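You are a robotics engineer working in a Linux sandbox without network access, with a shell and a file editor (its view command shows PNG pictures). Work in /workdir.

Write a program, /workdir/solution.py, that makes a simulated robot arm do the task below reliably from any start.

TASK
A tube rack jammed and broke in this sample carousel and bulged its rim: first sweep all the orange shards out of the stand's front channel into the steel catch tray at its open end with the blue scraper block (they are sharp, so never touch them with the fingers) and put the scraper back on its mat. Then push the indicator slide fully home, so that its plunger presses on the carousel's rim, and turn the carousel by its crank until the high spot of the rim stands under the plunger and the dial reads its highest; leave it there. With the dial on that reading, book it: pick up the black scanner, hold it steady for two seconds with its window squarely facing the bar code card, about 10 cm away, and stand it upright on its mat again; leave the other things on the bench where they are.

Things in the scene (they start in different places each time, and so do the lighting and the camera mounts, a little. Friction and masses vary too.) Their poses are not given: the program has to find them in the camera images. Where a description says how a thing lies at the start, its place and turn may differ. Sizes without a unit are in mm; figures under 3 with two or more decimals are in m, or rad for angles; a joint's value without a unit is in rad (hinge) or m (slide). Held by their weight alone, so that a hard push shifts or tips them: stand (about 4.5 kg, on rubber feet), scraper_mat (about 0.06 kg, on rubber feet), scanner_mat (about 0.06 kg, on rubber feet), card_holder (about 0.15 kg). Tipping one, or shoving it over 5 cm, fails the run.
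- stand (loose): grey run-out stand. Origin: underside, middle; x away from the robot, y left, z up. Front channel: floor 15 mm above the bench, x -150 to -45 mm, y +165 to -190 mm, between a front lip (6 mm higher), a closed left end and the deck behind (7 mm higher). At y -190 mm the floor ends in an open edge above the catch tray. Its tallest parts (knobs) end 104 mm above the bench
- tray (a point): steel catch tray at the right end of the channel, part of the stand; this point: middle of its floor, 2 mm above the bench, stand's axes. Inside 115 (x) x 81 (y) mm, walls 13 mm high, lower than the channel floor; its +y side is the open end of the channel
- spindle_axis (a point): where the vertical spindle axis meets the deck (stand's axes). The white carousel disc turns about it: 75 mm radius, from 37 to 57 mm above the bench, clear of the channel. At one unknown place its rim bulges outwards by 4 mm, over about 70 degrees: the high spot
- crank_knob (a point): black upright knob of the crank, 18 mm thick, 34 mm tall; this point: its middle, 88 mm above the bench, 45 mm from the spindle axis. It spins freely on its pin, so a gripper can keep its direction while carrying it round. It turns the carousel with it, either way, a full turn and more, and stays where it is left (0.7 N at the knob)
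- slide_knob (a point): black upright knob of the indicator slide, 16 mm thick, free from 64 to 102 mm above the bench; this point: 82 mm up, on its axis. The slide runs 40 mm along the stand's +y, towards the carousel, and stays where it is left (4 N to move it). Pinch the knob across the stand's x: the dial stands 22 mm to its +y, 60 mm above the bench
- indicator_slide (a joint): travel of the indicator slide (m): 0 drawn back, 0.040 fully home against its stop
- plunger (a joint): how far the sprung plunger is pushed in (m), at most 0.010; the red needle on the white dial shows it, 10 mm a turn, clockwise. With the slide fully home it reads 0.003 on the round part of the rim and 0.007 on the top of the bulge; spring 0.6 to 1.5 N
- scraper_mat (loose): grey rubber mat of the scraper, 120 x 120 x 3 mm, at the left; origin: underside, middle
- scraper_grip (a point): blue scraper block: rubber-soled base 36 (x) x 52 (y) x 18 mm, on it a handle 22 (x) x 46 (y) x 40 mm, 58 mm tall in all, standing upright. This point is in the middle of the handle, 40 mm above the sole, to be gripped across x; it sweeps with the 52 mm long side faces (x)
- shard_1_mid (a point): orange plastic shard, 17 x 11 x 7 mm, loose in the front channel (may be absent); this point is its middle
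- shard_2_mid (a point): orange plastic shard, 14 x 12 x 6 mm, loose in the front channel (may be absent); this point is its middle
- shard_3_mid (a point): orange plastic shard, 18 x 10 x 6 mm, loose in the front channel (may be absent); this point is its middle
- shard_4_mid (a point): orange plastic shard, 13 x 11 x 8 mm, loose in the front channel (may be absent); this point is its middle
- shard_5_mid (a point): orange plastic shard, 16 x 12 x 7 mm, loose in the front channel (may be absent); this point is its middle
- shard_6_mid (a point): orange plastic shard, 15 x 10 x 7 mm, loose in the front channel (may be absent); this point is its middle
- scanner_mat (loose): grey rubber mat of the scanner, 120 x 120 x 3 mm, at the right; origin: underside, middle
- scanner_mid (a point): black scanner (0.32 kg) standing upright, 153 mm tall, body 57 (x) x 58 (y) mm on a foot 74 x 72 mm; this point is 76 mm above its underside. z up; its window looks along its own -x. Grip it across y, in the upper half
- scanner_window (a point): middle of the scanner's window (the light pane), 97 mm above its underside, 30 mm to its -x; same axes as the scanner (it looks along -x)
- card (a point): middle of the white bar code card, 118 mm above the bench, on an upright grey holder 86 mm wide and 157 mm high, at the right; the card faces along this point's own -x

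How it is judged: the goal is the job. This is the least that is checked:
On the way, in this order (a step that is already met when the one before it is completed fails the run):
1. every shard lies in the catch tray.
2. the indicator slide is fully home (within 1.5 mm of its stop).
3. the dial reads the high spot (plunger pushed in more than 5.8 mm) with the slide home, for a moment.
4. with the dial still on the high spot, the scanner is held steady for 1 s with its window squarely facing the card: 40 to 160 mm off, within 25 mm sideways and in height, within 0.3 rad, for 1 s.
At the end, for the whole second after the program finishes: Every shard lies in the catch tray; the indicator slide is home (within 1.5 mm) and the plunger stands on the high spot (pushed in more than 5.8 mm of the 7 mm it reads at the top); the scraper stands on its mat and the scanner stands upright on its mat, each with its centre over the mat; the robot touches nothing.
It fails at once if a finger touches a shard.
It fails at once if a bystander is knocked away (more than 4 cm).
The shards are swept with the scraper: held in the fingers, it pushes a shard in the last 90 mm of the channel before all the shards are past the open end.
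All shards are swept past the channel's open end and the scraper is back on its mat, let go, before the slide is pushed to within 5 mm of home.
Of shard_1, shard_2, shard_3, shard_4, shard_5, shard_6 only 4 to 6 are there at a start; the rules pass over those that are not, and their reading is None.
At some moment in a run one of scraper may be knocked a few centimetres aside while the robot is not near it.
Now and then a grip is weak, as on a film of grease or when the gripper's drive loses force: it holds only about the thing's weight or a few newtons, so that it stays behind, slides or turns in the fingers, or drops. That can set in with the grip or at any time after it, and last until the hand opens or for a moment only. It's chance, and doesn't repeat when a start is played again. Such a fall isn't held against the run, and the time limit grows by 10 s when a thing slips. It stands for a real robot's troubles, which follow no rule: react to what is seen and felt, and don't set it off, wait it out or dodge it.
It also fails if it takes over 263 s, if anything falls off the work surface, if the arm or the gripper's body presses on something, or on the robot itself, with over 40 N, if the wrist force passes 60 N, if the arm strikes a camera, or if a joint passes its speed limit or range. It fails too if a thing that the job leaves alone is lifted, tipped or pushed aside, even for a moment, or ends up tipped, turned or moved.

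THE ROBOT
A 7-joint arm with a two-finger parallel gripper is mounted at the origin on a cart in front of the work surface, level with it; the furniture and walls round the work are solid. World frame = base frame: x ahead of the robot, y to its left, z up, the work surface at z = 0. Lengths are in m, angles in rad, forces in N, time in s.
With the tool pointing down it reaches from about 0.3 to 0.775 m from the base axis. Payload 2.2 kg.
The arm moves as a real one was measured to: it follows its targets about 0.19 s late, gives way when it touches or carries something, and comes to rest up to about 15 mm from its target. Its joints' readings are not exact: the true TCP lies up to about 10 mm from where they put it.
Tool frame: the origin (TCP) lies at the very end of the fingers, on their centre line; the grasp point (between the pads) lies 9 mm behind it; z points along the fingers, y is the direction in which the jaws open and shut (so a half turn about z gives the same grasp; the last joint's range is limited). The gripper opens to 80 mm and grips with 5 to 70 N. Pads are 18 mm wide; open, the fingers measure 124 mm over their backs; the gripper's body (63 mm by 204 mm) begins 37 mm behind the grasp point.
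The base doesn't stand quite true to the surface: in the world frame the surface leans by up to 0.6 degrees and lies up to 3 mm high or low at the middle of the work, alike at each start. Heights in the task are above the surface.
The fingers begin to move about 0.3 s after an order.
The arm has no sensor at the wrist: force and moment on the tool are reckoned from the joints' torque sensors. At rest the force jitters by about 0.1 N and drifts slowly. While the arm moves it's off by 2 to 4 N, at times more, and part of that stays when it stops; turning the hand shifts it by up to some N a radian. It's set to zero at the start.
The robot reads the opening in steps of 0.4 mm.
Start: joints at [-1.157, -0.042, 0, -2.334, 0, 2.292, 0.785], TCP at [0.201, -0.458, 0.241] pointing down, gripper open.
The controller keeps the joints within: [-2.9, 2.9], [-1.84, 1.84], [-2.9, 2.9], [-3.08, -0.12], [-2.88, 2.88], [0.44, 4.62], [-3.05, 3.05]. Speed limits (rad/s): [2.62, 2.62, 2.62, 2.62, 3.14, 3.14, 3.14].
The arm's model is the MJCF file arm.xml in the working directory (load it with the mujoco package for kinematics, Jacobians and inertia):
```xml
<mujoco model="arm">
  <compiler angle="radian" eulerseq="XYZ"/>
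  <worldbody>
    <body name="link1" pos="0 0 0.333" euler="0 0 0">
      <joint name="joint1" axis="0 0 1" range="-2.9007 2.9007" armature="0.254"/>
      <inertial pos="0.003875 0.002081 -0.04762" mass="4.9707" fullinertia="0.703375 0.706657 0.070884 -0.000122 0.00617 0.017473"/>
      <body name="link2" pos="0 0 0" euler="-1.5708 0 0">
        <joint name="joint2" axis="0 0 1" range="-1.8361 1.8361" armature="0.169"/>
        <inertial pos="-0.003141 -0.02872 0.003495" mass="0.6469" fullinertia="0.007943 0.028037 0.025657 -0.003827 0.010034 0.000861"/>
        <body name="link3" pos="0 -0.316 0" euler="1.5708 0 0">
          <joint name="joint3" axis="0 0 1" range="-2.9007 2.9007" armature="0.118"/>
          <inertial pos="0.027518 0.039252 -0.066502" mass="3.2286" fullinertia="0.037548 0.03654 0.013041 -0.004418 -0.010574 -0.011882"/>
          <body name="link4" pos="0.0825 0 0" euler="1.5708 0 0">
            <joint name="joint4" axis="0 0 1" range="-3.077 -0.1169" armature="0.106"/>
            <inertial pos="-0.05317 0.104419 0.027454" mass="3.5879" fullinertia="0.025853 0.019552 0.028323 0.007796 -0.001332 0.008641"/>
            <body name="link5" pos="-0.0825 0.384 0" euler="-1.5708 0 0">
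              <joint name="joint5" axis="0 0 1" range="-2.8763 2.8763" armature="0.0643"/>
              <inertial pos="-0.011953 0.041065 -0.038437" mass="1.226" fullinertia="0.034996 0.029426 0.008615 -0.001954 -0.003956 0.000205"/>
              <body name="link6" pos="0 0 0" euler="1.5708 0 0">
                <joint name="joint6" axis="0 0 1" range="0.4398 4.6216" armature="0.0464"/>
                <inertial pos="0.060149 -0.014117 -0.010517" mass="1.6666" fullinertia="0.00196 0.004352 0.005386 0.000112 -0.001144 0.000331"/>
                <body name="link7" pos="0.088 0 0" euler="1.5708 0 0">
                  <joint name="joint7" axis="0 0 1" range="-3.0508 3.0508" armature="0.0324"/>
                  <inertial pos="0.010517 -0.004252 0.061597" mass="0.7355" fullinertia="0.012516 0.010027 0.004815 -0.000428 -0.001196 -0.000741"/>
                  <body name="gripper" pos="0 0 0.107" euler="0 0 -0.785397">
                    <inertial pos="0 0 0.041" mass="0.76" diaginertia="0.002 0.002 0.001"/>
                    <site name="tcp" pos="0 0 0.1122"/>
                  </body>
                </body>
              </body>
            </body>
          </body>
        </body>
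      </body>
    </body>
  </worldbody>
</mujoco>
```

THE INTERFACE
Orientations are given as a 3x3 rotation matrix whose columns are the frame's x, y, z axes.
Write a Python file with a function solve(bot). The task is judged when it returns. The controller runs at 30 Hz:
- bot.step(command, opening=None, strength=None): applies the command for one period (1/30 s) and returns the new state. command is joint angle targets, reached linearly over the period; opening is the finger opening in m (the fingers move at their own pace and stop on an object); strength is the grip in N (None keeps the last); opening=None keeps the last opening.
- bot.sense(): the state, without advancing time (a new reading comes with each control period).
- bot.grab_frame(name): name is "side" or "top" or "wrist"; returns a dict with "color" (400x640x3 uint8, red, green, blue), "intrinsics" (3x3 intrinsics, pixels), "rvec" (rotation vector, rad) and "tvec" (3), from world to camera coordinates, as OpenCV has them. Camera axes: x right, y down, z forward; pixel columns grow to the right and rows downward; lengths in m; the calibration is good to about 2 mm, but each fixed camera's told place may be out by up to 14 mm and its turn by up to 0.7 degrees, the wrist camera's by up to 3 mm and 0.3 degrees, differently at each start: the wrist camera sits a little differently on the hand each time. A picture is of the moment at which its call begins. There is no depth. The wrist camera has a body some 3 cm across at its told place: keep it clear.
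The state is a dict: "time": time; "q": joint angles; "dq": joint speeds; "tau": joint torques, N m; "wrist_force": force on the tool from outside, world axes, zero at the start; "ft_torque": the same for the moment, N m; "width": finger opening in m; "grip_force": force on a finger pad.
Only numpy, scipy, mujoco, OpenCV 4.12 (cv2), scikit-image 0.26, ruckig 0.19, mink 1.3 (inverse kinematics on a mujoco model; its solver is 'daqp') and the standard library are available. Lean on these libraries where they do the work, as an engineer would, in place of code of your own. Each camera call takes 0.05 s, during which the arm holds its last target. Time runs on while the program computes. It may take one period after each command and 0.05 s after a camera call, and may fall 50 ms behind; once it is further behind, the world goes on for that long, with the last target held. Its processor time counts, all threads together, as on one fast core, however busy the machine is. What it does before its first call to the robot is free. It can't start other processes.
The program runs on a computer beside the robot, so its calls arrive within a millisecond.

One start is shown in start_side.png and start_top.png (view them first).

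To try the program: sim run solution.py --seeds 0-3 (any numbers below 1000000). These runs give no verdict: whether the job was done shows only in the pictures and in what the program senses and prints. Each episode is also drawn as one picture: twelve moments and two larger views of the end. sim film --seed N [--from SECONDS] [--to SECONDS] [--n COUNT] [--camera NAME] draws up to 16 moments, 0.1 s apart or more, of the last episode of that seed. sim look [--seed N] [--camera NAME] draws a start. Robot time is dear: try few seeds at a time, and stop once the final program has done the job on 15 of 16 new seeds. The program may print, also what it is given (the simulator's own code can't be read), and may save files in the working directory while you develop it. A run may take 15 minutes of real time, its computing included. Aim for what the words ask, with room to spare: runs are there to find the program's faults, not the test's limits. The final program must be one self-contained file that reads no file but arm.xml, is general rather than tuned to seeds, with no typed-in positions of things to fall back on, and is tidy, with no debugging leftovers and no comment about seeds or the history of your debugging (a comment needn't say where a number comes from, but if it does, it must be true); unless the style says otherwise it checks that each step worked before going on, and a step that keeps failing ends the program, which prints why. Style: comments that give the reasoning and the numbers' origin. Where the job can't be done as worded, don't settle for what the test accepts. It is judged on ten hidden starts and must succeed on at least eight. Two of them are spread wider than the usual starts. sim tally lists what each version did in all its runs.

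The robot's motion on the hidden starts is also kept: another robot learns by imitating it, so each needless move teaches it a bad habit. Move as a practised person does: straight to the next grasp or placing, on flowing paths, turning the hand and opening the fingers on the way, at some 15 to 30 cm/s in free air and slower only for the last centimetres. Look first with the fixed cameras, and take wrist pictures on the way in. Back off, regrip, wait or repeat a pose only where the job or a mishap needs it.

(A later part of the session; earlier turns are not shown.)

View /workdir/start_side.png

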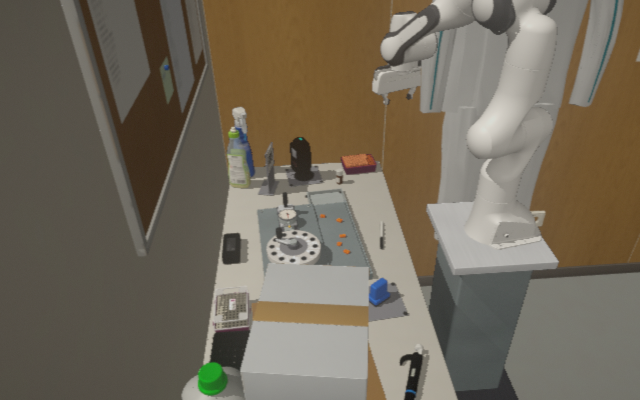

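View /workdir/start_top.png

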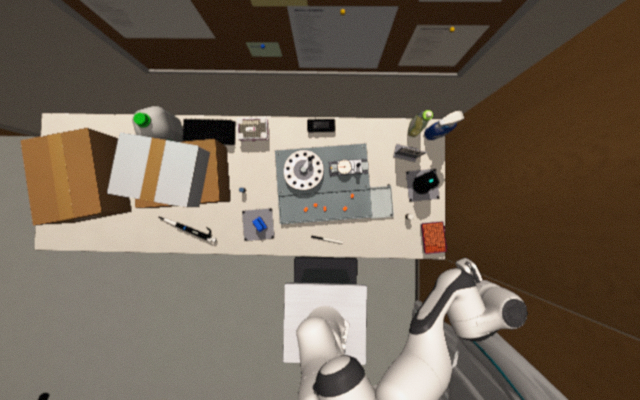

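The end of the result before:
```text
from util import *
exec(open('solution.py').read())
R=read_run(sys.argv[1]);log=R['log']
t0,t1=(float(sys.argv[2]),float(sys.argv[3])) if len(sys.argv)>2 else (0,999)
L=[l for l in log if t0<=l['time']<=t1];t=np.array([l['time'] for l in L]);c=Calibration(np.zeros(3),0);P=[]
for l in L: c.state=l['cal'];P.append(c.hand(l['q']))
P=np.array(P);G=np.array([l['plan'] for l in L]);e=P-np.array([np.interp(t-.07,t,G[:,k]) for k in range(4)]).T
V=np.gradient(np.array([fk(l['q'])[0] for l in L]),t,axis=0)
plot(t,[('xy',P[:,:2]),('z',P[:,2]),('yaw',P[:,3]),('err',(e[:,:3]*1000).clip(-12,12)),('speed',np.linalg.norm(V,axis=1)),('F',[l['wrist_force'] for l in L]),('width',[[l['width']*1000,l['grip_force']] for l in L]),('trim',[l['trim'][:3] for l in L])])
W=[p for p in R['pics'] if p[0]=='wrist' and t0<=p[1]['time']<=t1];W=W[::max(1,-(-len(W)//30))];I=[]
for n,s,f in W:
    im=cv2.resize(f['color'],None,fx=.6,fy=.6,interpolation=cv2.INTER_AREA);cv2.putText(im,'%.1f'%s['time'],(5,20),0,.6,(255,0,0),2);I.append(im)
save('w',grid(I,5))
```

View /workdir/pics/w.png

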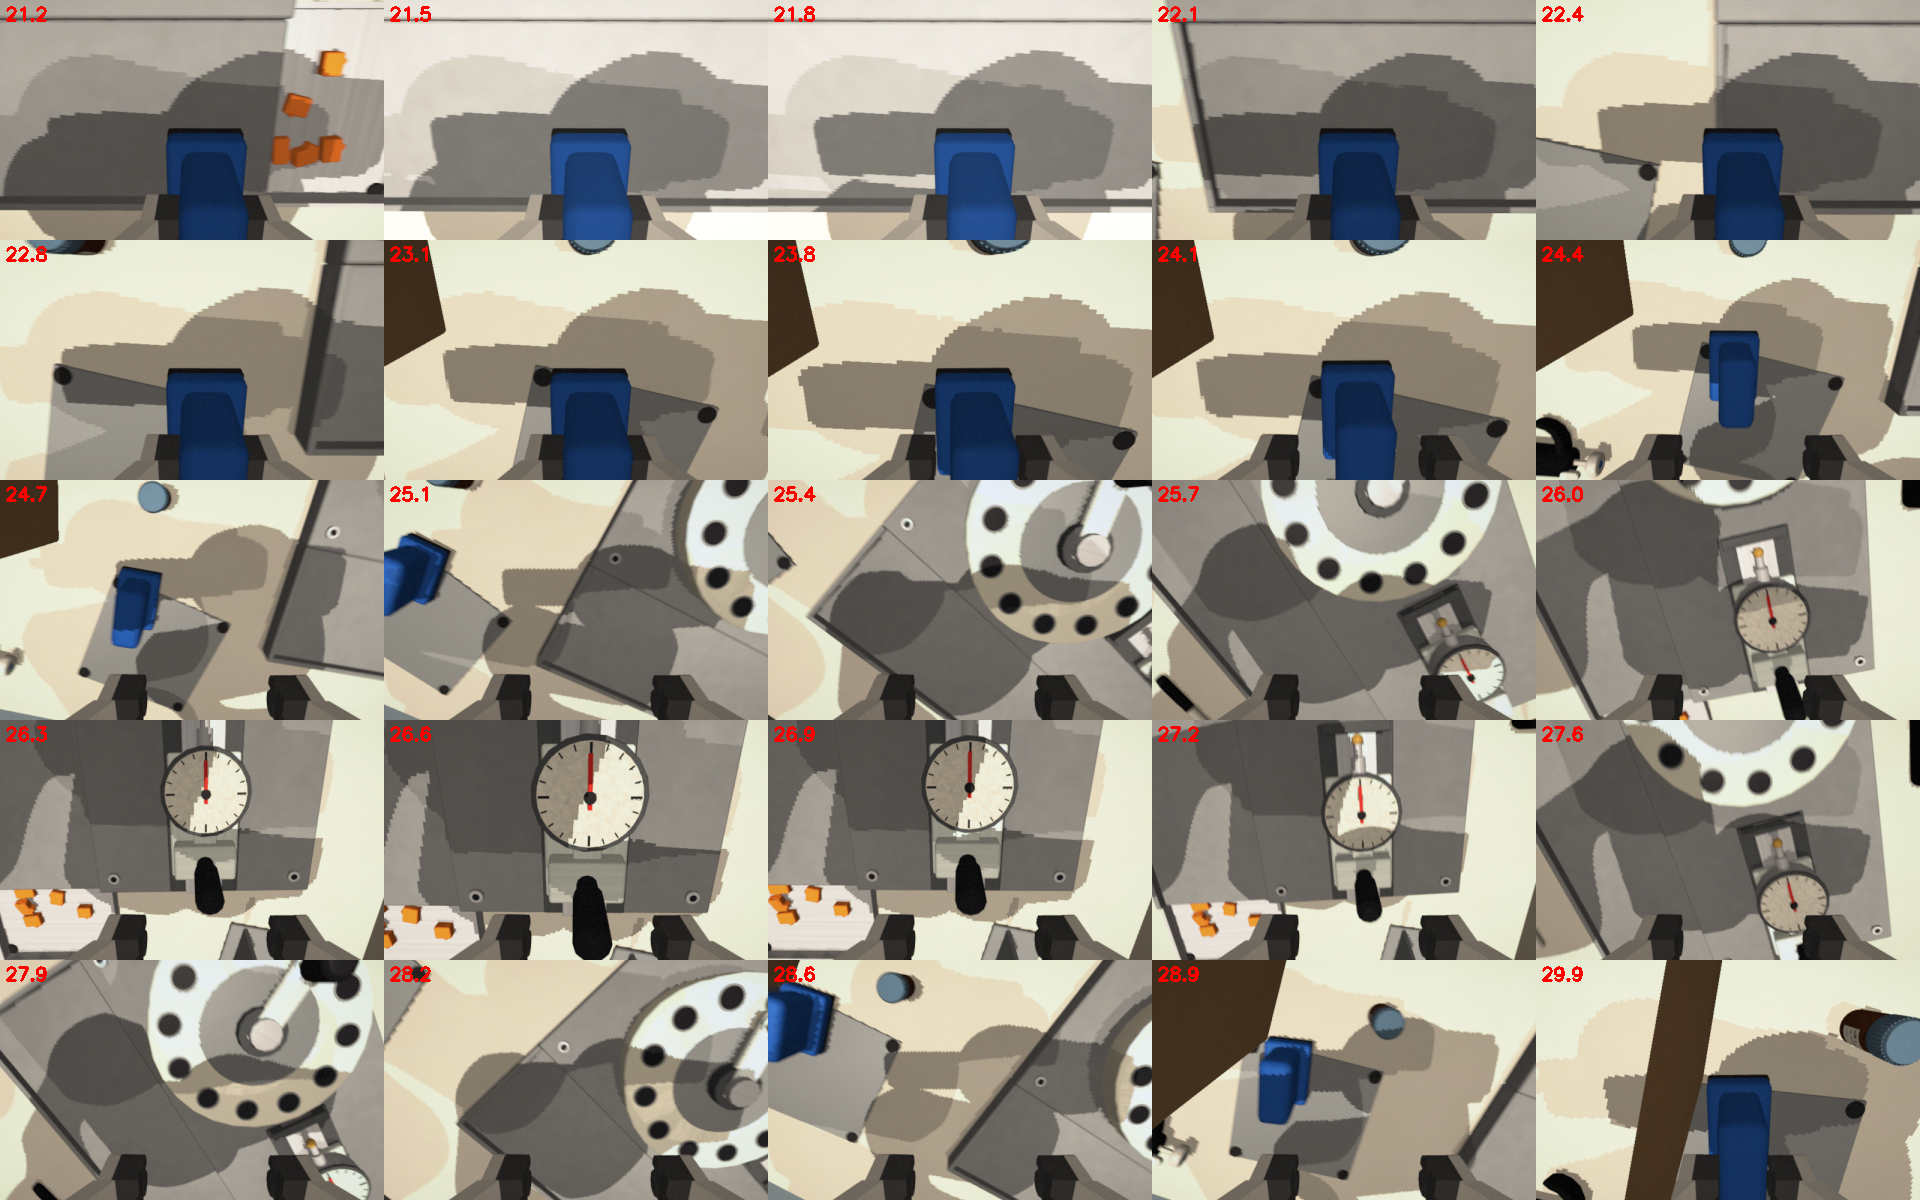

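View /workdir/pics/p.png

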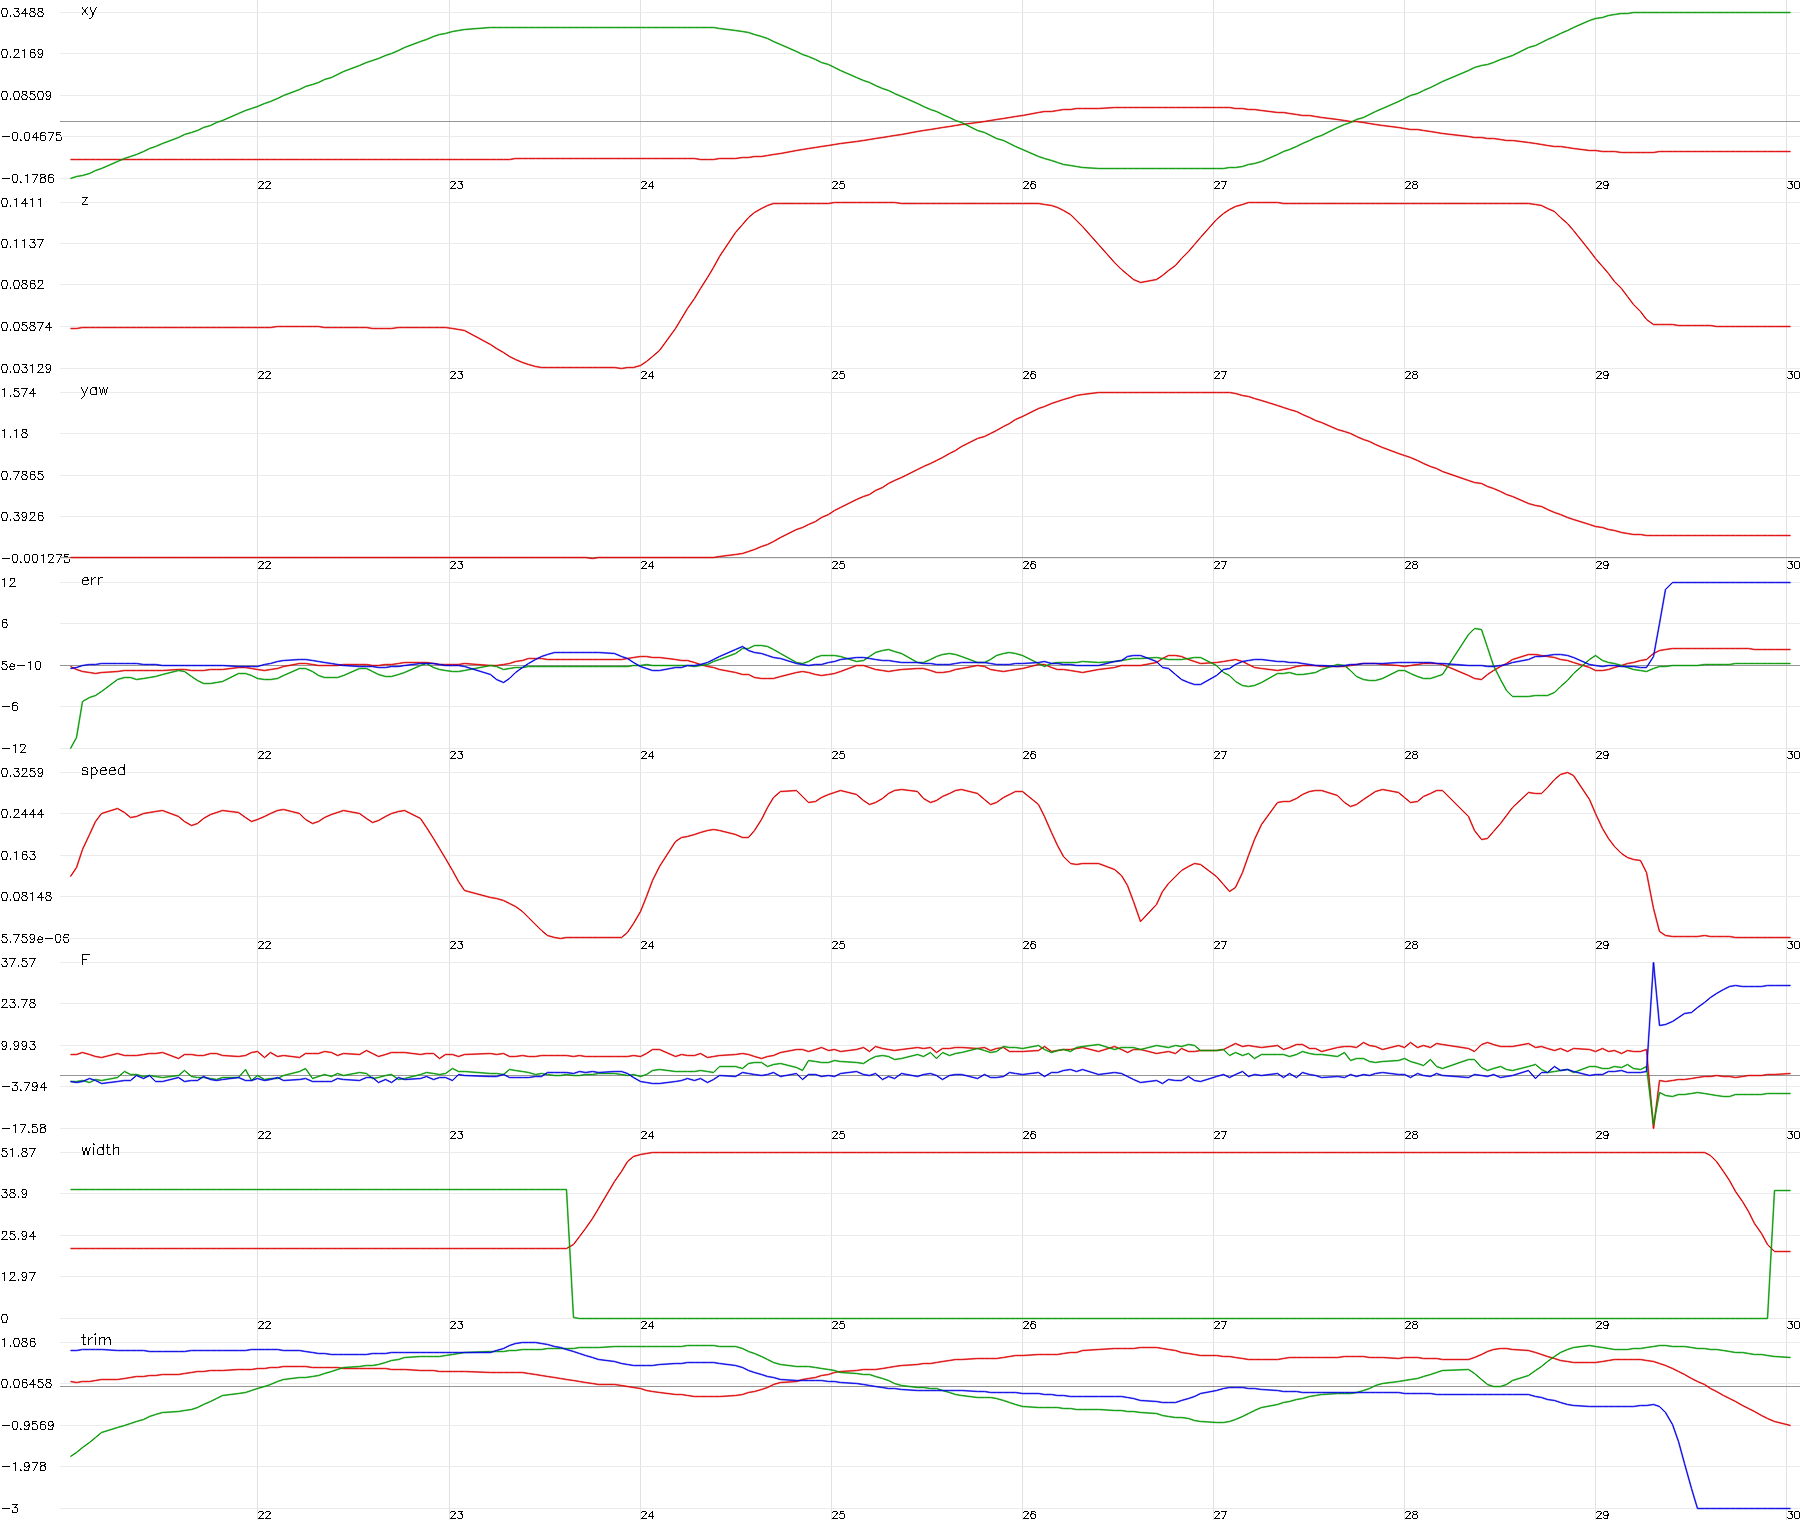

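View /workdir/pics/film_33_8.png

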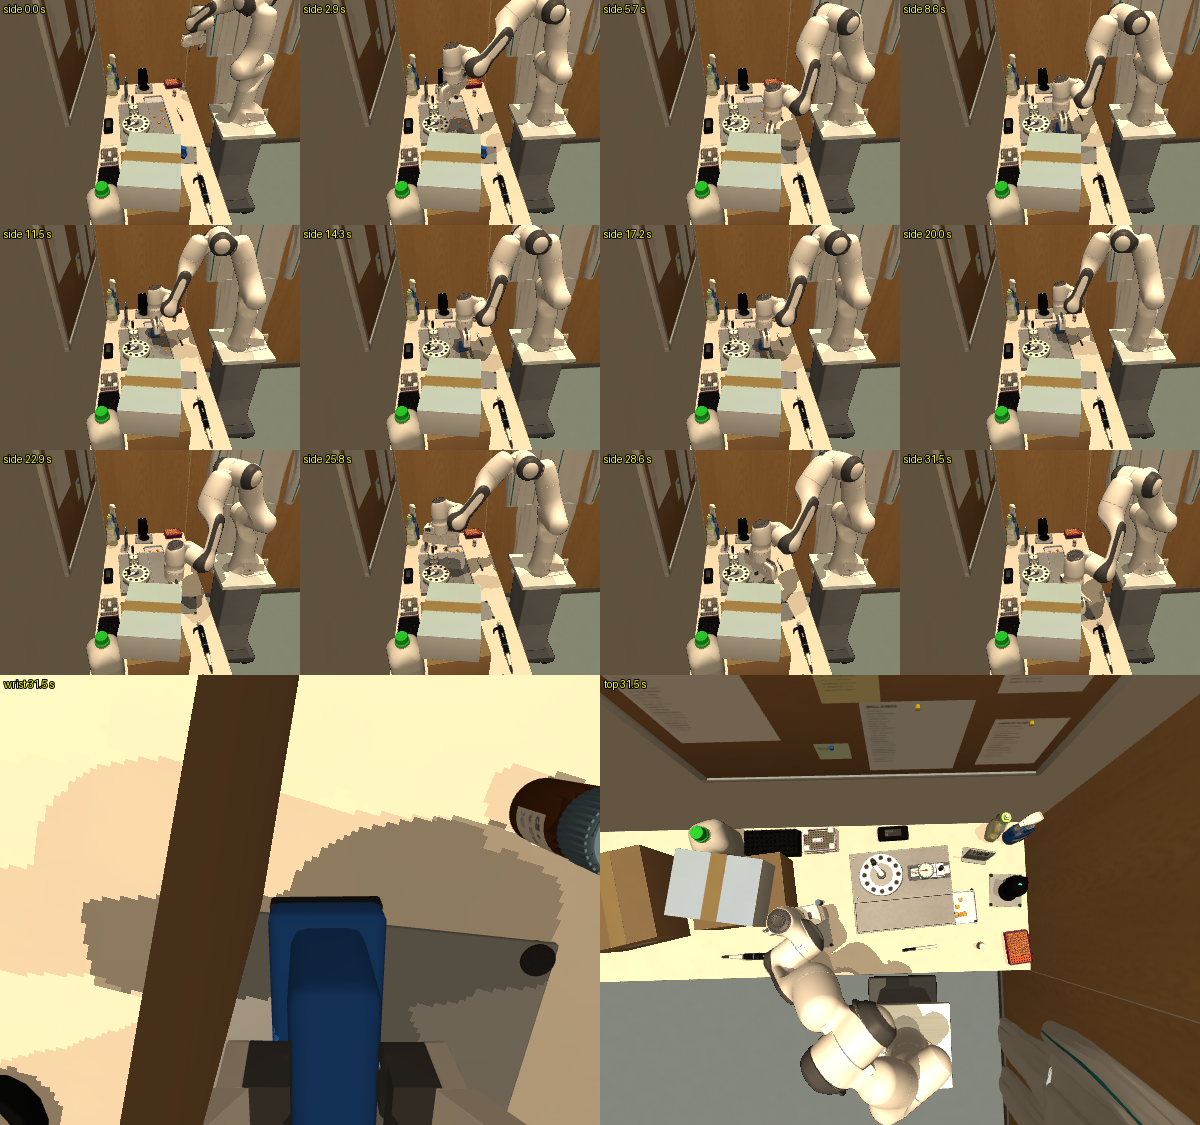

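```bash
cd /workdir && cat > dev/t_tmp.py <<'E'
from load import *
I=[]
for h in ('a198ca','70e914','35a7fd'):
    R=read_run(h);T=[(s['time'],f) for n,s,f in R['pics'] if n=='top'];print(h,[round(t,1) for t,f in T],R['job']['mat'],R['job']['stand'])
    for t,f in [T[0]]+T[-4:]+[(99,R['last']['top'])]:
        im=ortho(f,.003,.45,.33,.32,.32,.001);cv2.putText(im,'%.1f'%t,(5,20),0,.6,(255,0,0),2);I.append(im)
save('a',grid(I,6))
E
python dev/t_tmp.py; sim tally | tail -2; sim film --seed 8 --from 24.4 --to 28.4 --n 16 --camera top
```

View /workdir/pics/a.png

```text
a198ca [0.0, 3.0, 9.1, 12.2, 16.8, 20.4, 23.1, 26.4, 28.2] [-0.1783  0.2795 -0.2469] [0.5769 0.0053 0.0628]
70e914 [0.0, 3.3, 9.0, 13.4, 16.1, 19.4, 35.5, 37.5, 40.2] [-0.2341  0.2861 -0.0148] [ 0.5633  0.0309 -0.0628]
35a7fd [0.0, 2.7, 8.2, 11.3, 13.8, 16.9, 18.6, 21.1, 24.0, 39.8] [-0.1246  0.2556  0.0444] [0.5614 0.0217 0.0071]
version 10, dev/recf.py: 2 runs, on seeds 8-9; peak wrist force 31 N, highest fall 6 mm, largest shift of a thing to be left alone 0 mm
The program as it stands hasn't run.
picture: /workdir/pics/part_3_8.png
```

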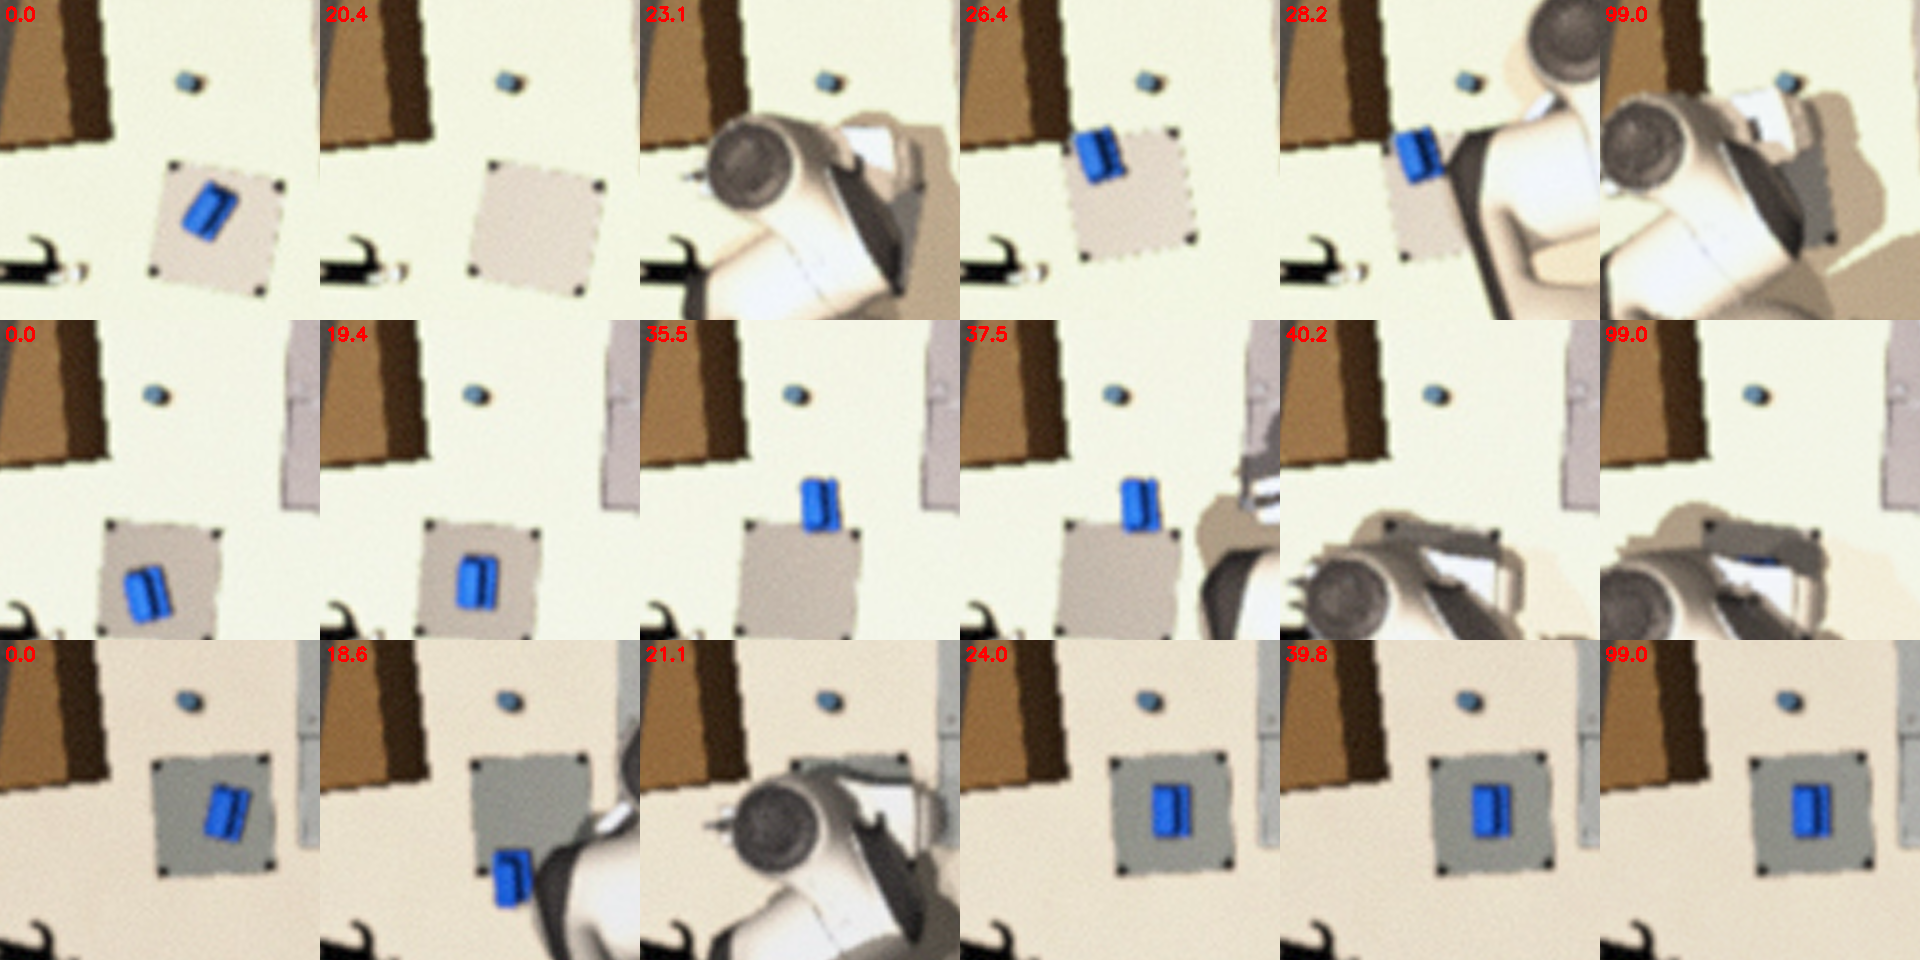

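```bash
cd /workdir && cat > dev/t_tmp.py <<'E'
from load import *
import time
R,V=load('a198ca');L=R['log']
a=[l for l in L if 29.0<l['time']<29.2];b=[l for l in L if 29.7<l['time']<29.85]
F=np.mean([l['wrist_force'] for l in b],0)-np.mean([l['wrist_force'] for l in a],0);M=np.mean([l['ft_torque'] for l in b],0)-np.mean([l['ft_torque'] for l in a],0)
p,Rm=fk(b[0]['q']);print(p,Rm[:,0],F,M);print('line through (tool)',Rm.T@np.cross(F,M)/(F@F),Rm.T@F/np.linalg.norm(F))
f=[f for n,s,f in R['pics'] if n=='wrist'][-1];s=[s for n,s,f in R['pics'] if n=='wrist'][-1];p,Rm=fk(s['q']);o=View.as_told(f).origin;print('cam',o,Rm.T@(o-p))
for h in ('a198ca','70e914','35a7fd'):
  R=read_run(h)
  for n,s,f in R['pics']:
    if n=='top':
        v=View.as_told(f).seen_from(R['job']['stand']);t=time.process_time();m=match_outline(v,MAT_OUTLINE,R['job']['mat'],(.07,.07,.6));print(h,round(s['time'],1),m,round(time.process_time()-t,3),find_scraper(v,R['job']['mat'],.2))
E
python dev/t_tmp.py; python dev/show.py 799514 29 48
```

View /workdir/pics/w.png

View /workdir/pics/p.png

```text
[0.4621 0.3483 0.0665] [0.9594 0.281  0.0239] [-8.3889 -9.03   28.5868] [-0.1446  0.6176  0.2064]
line through (tool) [-0.0202 -0.0033  0.0062] [-0.3181  0.1989 -0.9269]
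cam [0.5279 0.3771 0.1603] [ 0.0736 -0.0095 -0.0923]
a198ca 0.0 (array([-0.1783,  0.2795, -0.2469]), np.float64(0.48561690544396063)) 0.051 [-0.16    0.2843 -0.6701]
a198ca 3.0 (array([-0.1428,  0.2531,  0.3309]), np.float64(0.3546723197227588)) 0.04 None
a198ca 9.1 (array([-0.177 ,  0.2833, -0.2222]), np.float64(0.5006887540589136)) 0.039 None
a198ca 12.2 (array([-0.1777,  0.28  , -0.2617]), np.float64(0.47483987552464024)) 0.039 None
a198ca 16.8 (array([-0.1781,  0.28  , -0.2667]), np.float64(0.4729289280369652)) 0.039 None
a198ca 20.4 (array([-0.1777,  0.2802, -0.2568]), np.float64(0.47636841412895353)) 0.039 None
a198ca 23.1 (array([-0.1512,  0.2304,  0.3556]), np.float64(0.4565629913732808)) 0.039 None
a198ca 26.4 (array([-0.1397,  0.3244,  0.0988]), np.float64(0.4721424161562003)) 0.04 [-0.1008  0.3503  0.2391]
a198ca 28.2 (array([-0.1346,  0.3458, -0.1481]), np.float64(0.3929218837241484)) 0.04 [-0.1006  0.3504  0.2158]
70e914 0.0 (array([-0.2341,  0.2861, -0.0148]), np.float64(0.6512634090609553)) 0.044 [-0.2463  0.2949  0.3142]
70e914 3.3 (array([-0.1921,  0.2868,  0.1383]), np.float64(0.377168196071343)) 0.043 None
70e914 9.0 (array([-0.2339,  0.2868, -0.0296]), np.float64(0.6466845487026642)) 0.046 None
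70e914 13.4 (array([-0.2341,  0.287 , -0.0296]), np.float64(0.6460655940962108)) 0.043 None
70e914 16.1 (array([-0.2428,  0.2624, -0.2123]), np.float64(0.41462358741137506)) 0.044 None
70e914 19.4 (array([-0.2341,  0.287 , -0.0296]), np.float64(0.6460975638741149)) 0.044 [-0.2346  0.2864  0.0487]
70e914 35.5 (array([-0.2323,  0.2859, -0.0296]), np.float64(0.5897817384641801)) 0.043 [-0.1565  0.2674  0.1351]
70e914 37.5 (array([-0.2325,  0.2859, -0.0296]), np.float64(0.589711027229284)) 0.041 [-0.1565  0.2676  0.1454]
70e914 40.2 (array([-0.2488,  0.3512,  0.7012]), np.float64(0.5424575188878044)) 0.047 None
35a7fd 0.0 (array([-0.1246,  0.2556,  0.0444]), np.float64(0.7464531227555427)) 0.041 [-0.1225  0.2415 -0.2593]
35a7fd 2.7 (array([-0.126 ,  0.2256, -0.1333]), np.float64(0.5009454890024554)) 0.041 [-0.1223  0.2412 -0.2331]
35a7fd 8.2 (array([-0.1246,  0.2569,  0.0494]), np.float64(0.7423929027686005)) 0.044 None
35a7fd 11.3 (array([-0.1246,  0.2569,  0.0494]), np.float64(0.7428067527373987)) 0.042 None
35a7fd 13.8 (array([-0.1388,  0.3096,  0.6074]), np.float64(0.5481064190406231)) 0.044 None
35a7fd 16.9 (array([-0.124 ,  0.2569,  0.0346]), np.float64(0.7144159088730628)) 0.045 [-0.1856  0.2749  0.0751]
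35a7fd 18.6 (array([-0.1226,  0.2578,  0.0148]), np.float64(0.5980630662683275)) 0.05 [-0.1857  0.2743  0.1055]
35a7fd 21.1 (array([-0.1408,  0.3093,  0.6469]), np.float64(0.5501497950192049)) 0.046 None
35a7fd 24.0 (array([-0.1231,  0.2573,  0.0543]), np.float64(0.7426432011900397)) 0.046 [-0.1208  0.2563 -0.0137]
35a7fd 39.8 (array([-0.1231,  0.2573,  0.0543]), np.float64(0.7457732574745942)) 0.043 [-0.1206  0.2563 -0.0051]
```

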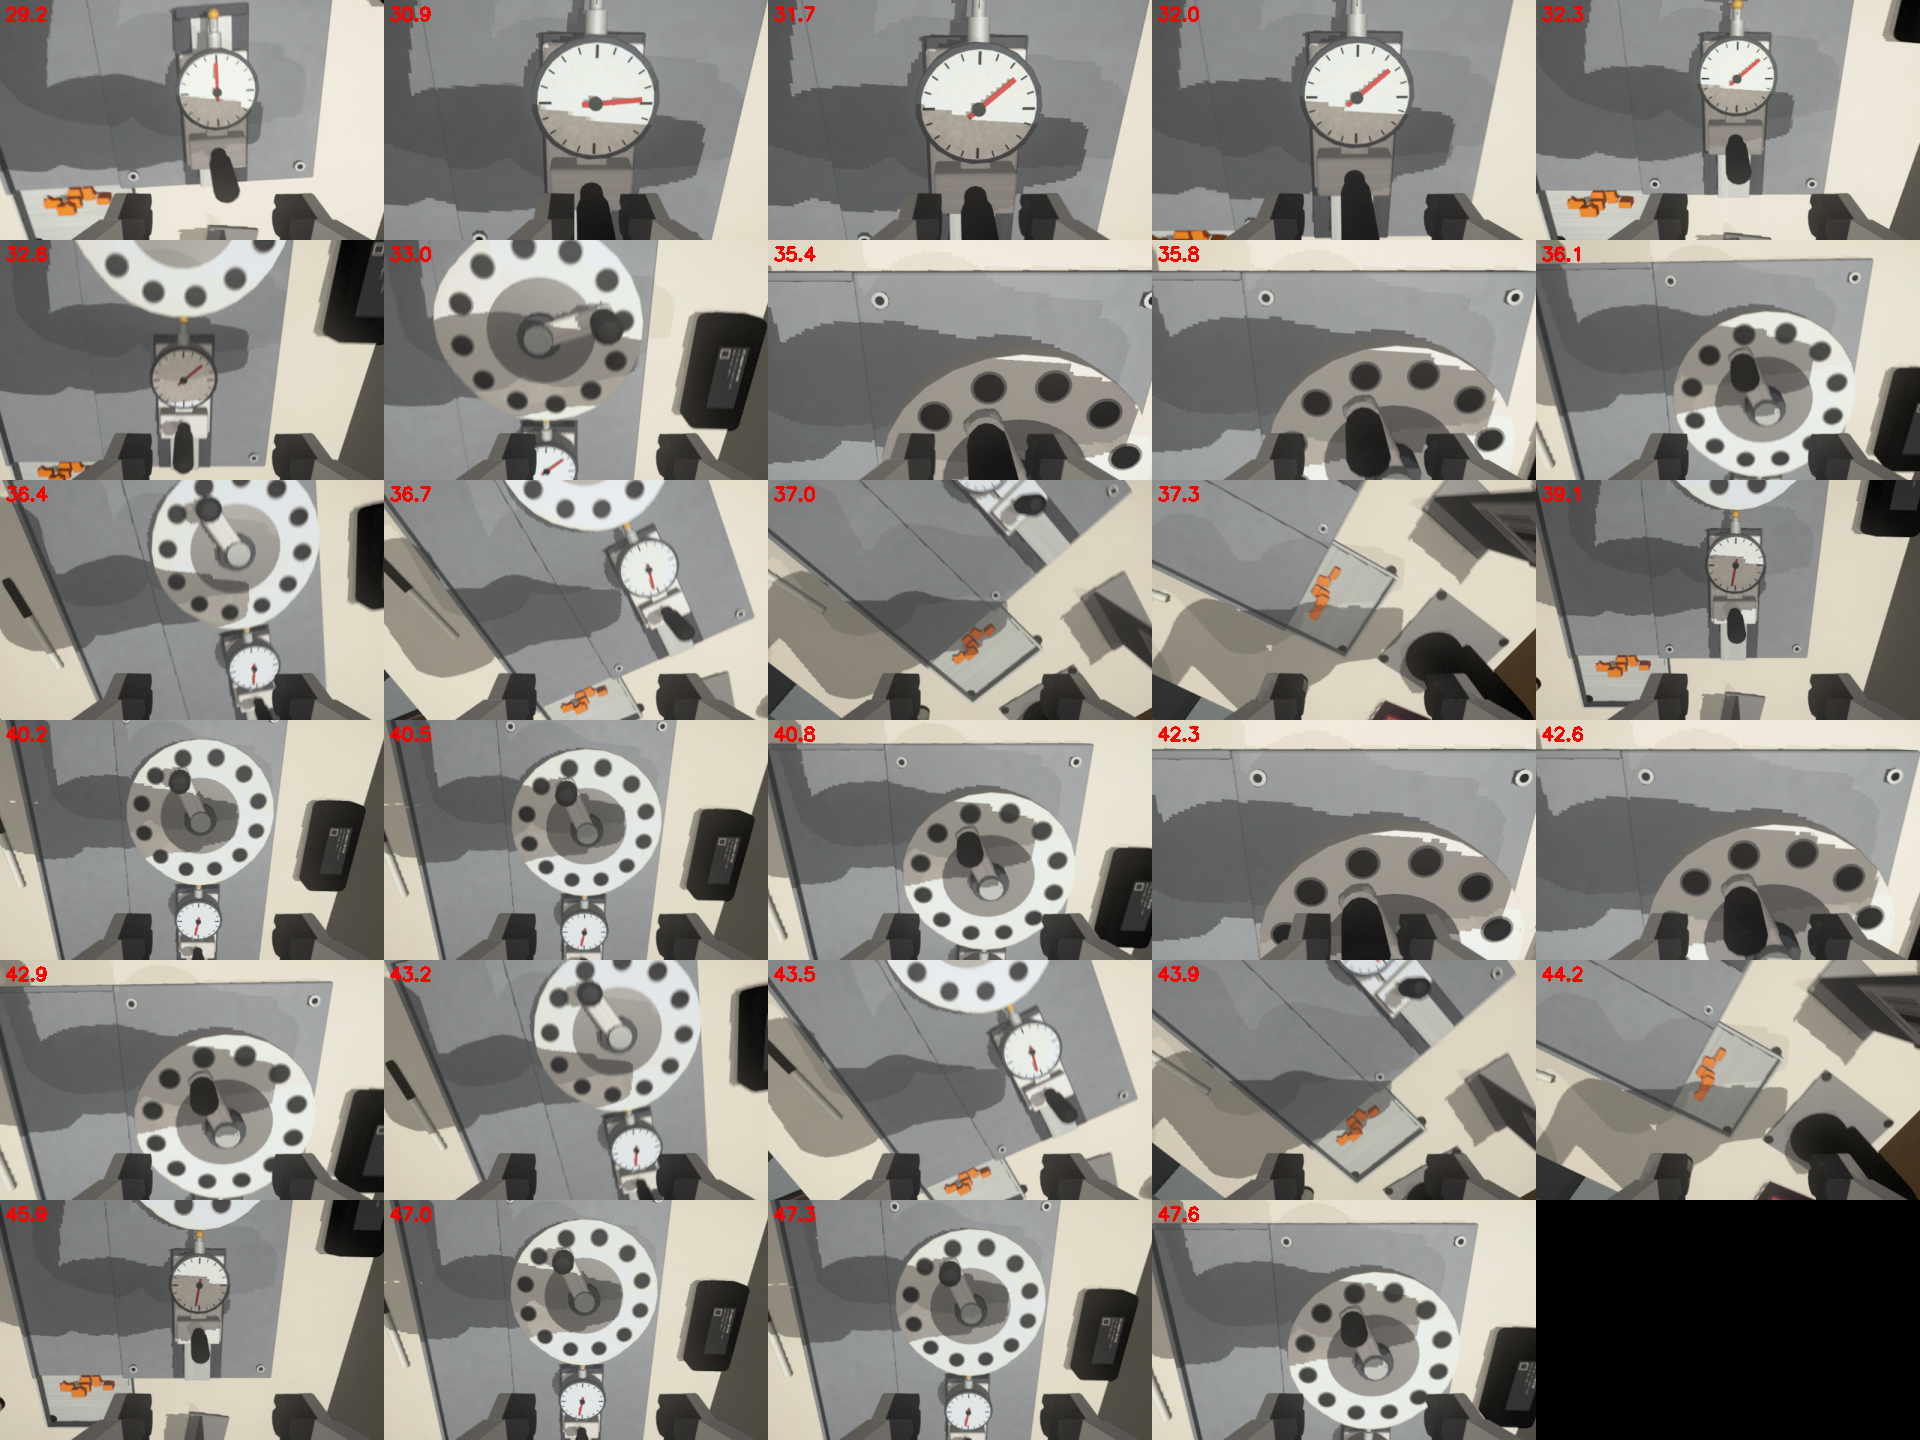

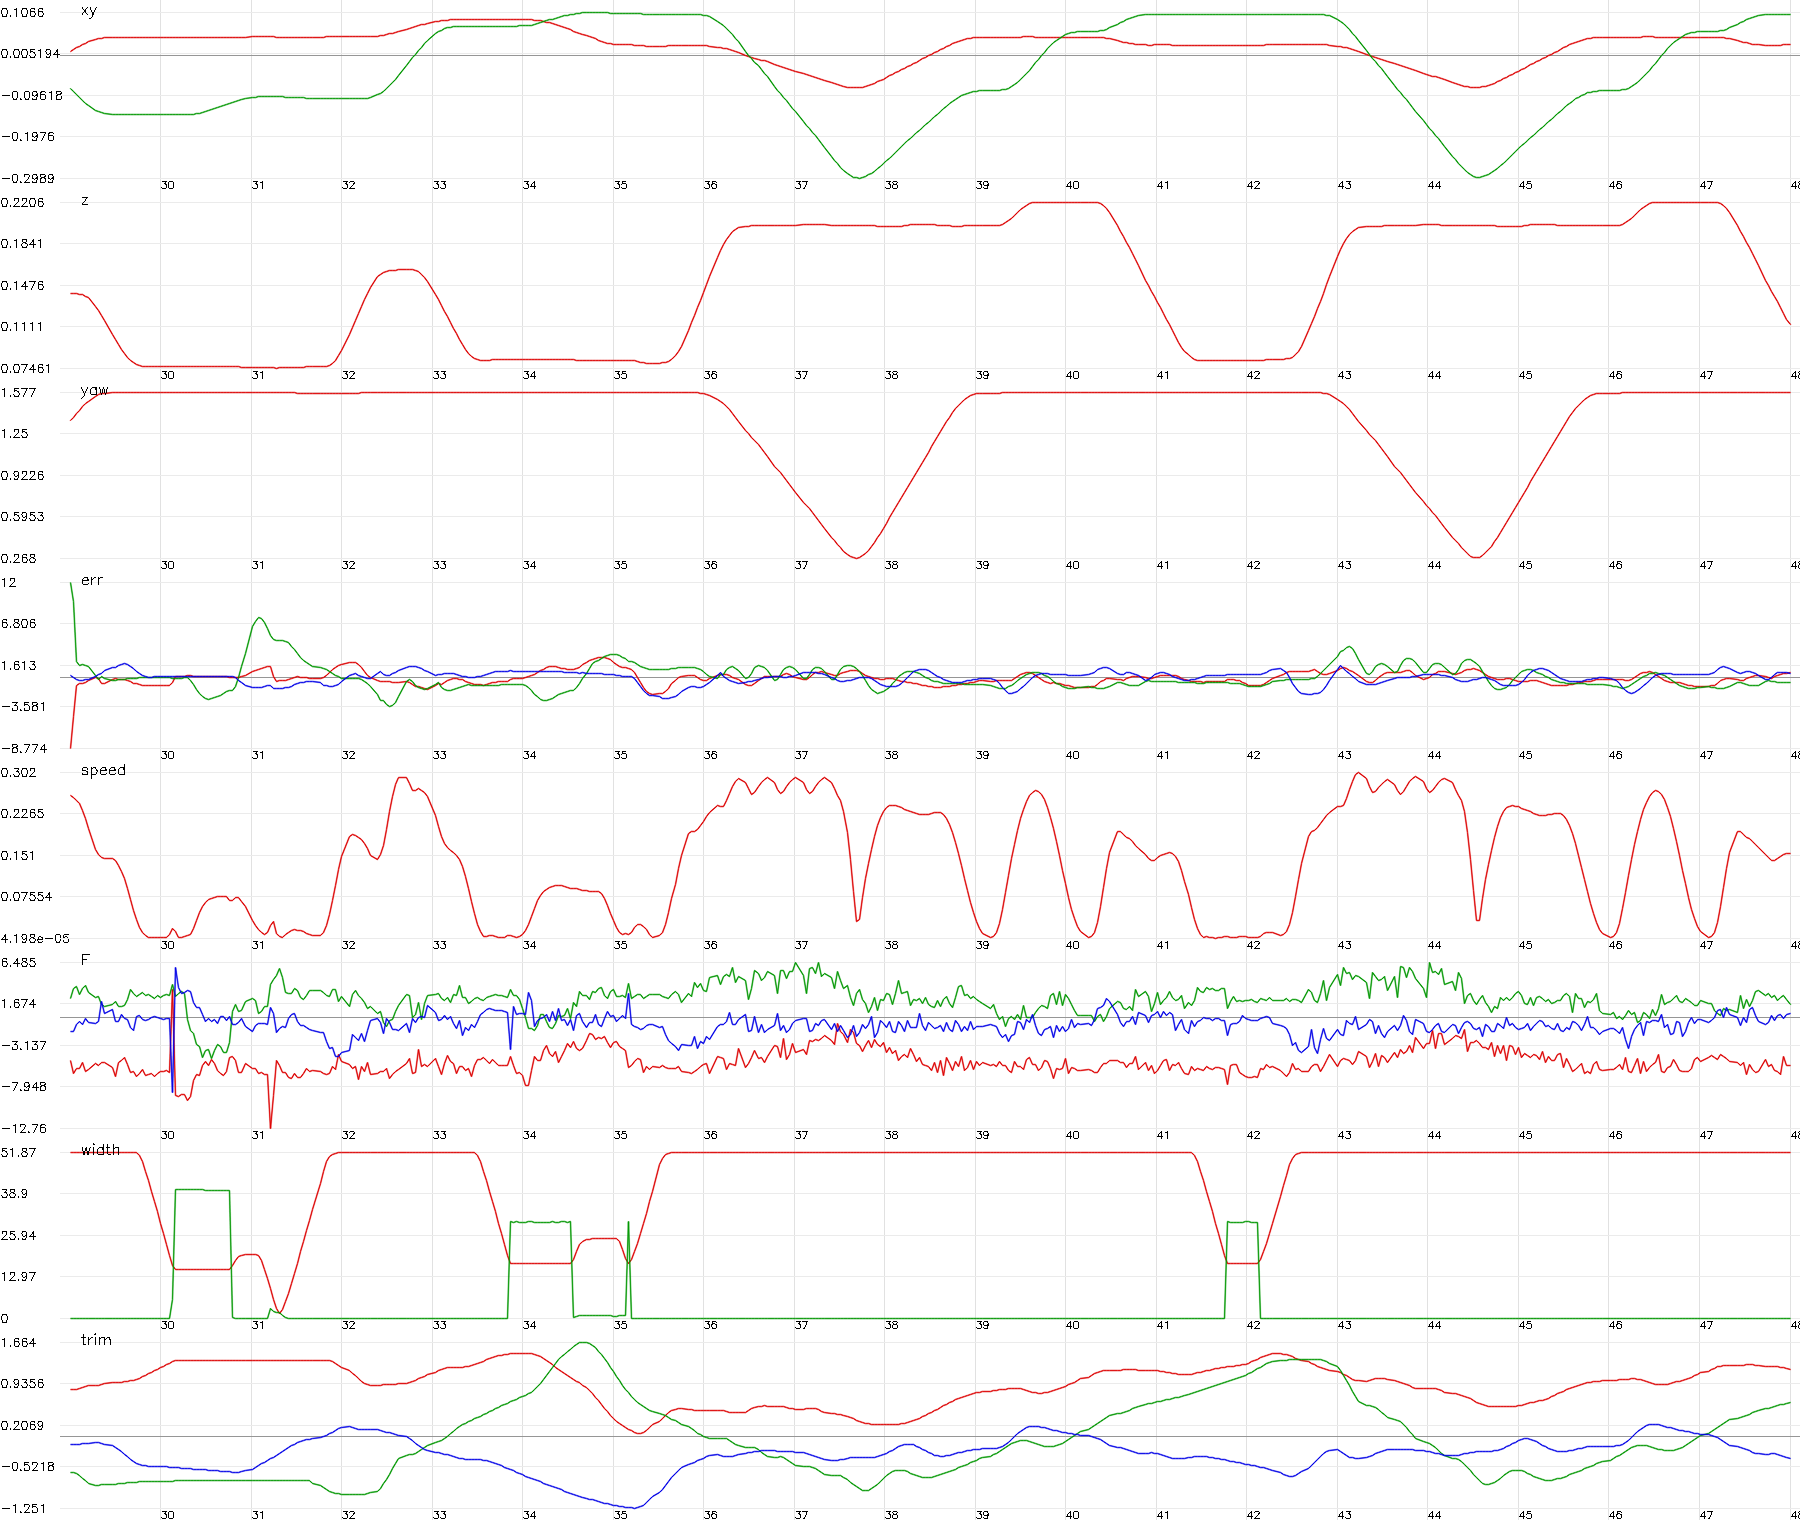

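```bash
cd /workdir && cat > dev/t_tmp.py <<'E'
from load import *
R,V=load('a198ca');L=R['log']
def ext(l):
    DATA.qpos[:]=l['q'];DATA.qvel[:]=0;mujoco.mj_forward(MODEL,DATA);J=np.zeros((6,7));mujoco.mj_jacSite(MODEL,DATA,J[:3],J[3:],0)
    return np.linalg.lstsq(J.T,DATA.qfrc_bias-l['tau'],rcond=None)[0]
for l in L:
    if 29.1<l['time']<30: print(round(l['time'],2),ext(l).round(2),l['wrist_force'].round(1),l['ft_torque'].round(2))
R,V=load('799514')
for v in V:
    if 30.8<v.t<39.2 or 43<v.t<44:
        red=blobs(v.tinted('red'),8);print(round(v.t,1),read_dial(v),[len(r) for r in red],[r.mean(0).round() for r in red][:2],v.spots[v.spots[:,2]<16].round().tolist())
E
python dev/t_tmp.py
```

```text
29.13 [ 4.12  1.79  2.89 -1.06  0.76 -0.08] [7.2 2.4 1.4] [ 0.17  0.18 -0.31]
29.17 [ 5.19  2.26  2.57 -1.08  0.85 -0.2 ] [8.2 3.5 0.9] [ 0.14  0.13 -0.46]
29.2 [ 5.27  0.26  2.7  -0.82  0.87 -0.09] [8.  2.3 0.9] [ 0.12  0.12 -0.37]
29.23 [ 5.2  -0.66  2.91 -0.64  0.88 -0.03] [7.9 1.9 1. ] [ 0.1   0.12 -0.36]
29.27 [ 5.93 -0.1   3.28 -0.66  1.01 -0.09] [8.3 3.  1.3] [ 0.1   0.13 -0.47]
29.3 [-0.65 -4.51 12.67  0.54 -0.91  0.05] [-17.6 -16.3  37.6] [-0.96  2.48  0.21]
29.33 [-1.56 -6.43 16.72 -0.16 -0.25 -0.16] [-1.8 -5.7 16.5] [-0.34  0.94 -0.13]
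29.37 [-0.9  -6.5  17.81 -0.51  0.07 -0.23] [-2.1 -6.7 16.7] [-0.49  1.02 -0.12]
29.4 [-0.23 -6.5  19.04 -0.59  0.16 -0.23] [-1.7 -7.  17.7] [-0.5   1.   -0.13]
29.43 [-0.07 -5.94 20.26 -0.64  0.18 -0.26] [-1.6 -6.5 19. ] [-0.47  0.96 -0.17]
29.47 [ 0.14 -5.99 21.6  -0.58  0.21 -0.25] [-1.4 -6.4 20.5] [-0.38  0.95 -0.14]
29.5 [ 0.5  -5.78 21.91 -0.58  0.22 -0.22] [-1.2 -6.1 20.9] [-0.29  0.86 -0.13]
29.53 [ 0.92 -5.69 23.72 -0.52  0.31 -0.21] [-0.7 -5.9 22.4] [-0.2   0.83 -0.13]
29.57 [ 0.94 -5.81 25.3  -0.48  0.27 -0.22] [-0.6 -6.1 24. ] [-0.14  0.8  -0.12]
29.6 [ 1.11 -6.05 27.02 -0.41  0.28 -0.21] [-0.5 -6.3 25.8] [-0.09  0.79 -0.12]
29.63 [ 1.62 -6.52 28.17 -0.31  0.36 -0.19] [-0.  -6.8 27.2] [-0.05  0.8  -0.11]
29.67 [ 1.09 -6.72 29.35 -0.27  0.29 -0.17] [-0.6 -7.  28.4] [-0.03  0.83 -0.07]
29.7 [ 1.09 -6.74 30.48 -0.17  0.35 -0.18] [-0.6 -7.  29.6] [-0.01  0.85 -0.09]
29.73 [ 0.93 -6.17 30.52 -0.2   0.3  -0.24] [-0.7 -6.4 29.8] [-0.01  0.82 -0.14]
29.77 [ 1.13 -6.16 30.36 -0.21  0.32 -0.24] [-0.6 -6.4 29.5] [ 0.01  0.8  -0.14]
29.8 [ 1.2  -6.33 30.34 -0.16  0.32 -0.22] [-0.1 -6.4 29.5] [ 0.02  0.74 -0.14]
29.83 [ 1.4  -6.47 30.3  -0.14  0.31 -0.21] [-0.  -6.4 29.4] [ 0.05  0.71 -0.12]
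29.87 [ 1.1  -6.52 30.44 -0.1   0.27 -0.2 ] [-0.1 -6.3 29.5] [ 0.07  0.69 -0.12]
29.9 [ 1.3  -6.43 30.6  -0.1   0.27 -0.22] [ 0.1 -6.3 29.8] [ 0.08  0.68 -0.12]
29.93 [ 1.33 -6.33 30.41 -0.1   0.23 -0.24] [ 0.3 -6.1 29.6] [ 0.09  0.61 -0.12]
30.9 (np.float64(0.039795249230081334), np.float64(0.002353137234877074)) [446, 73] [array([397., 169.]), array([335., 174.])] []
31.7 (np.float64(0.038815504729412406), np.float64(0.001341395081381811)) [522, 63] [array([386., 153.]), array([338., 192.])] []
32.0 (np.float64(0.03868418481299392), np.float64(0.0013399578069773217)) [392, 57] [array([372., 136.]), array([330., 172.])] []
32.3 (np.float64(0.038637418330114595), np.float64(0.001341173793139267)) [196, 32] [array([356., 113.]), array([327., 138.])] [[460.0, 306.0, 8.0], [198.0, 307.0, 8.0], [335.0, 131.0, 14.0]]
32.6 (np.float64(0.038848416633787894), np.float64(0.0013375173856376593)) [47] [array([323., 220.])] [[305.0, 234.0, 11.0]]
33.0 None [69] [array([285., 375.])] []
35.4 None [] [] [[186.0, 101.0, 15.0]]
35.8 None [] [] [[605.0, 96.0, 14.0], [189.0, 96.0, 13.0]]
36.1 None [] [] [[224.0, 68.0, 10.0], [531.0, 63.0, 10.0]]
36.4 None [47, 8] [array([423., 328.]), array([423., 310.])] []
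36.7 None [86, 13] [array([446., 167.]), array([440., 143.])] []
37.0 None [] [] []
37.3 None [52] [array([399., 397.])] [[386.0, 297.0, 15.0]]
39.1 (np.float64(0.038528989416886594), np.float64(0.0052687562173379665)) [77, 11] [array([329., 162.]), array([334., 134.])] [[332.0, 142.0, 10.0]]
43.2 None [45, 8] [array([420., 331.]), array([420., 313.])] []
43.5 None [82, 11] [array([444., 171.]), array([438., 147.])] []
43.9 None [] [] []
```

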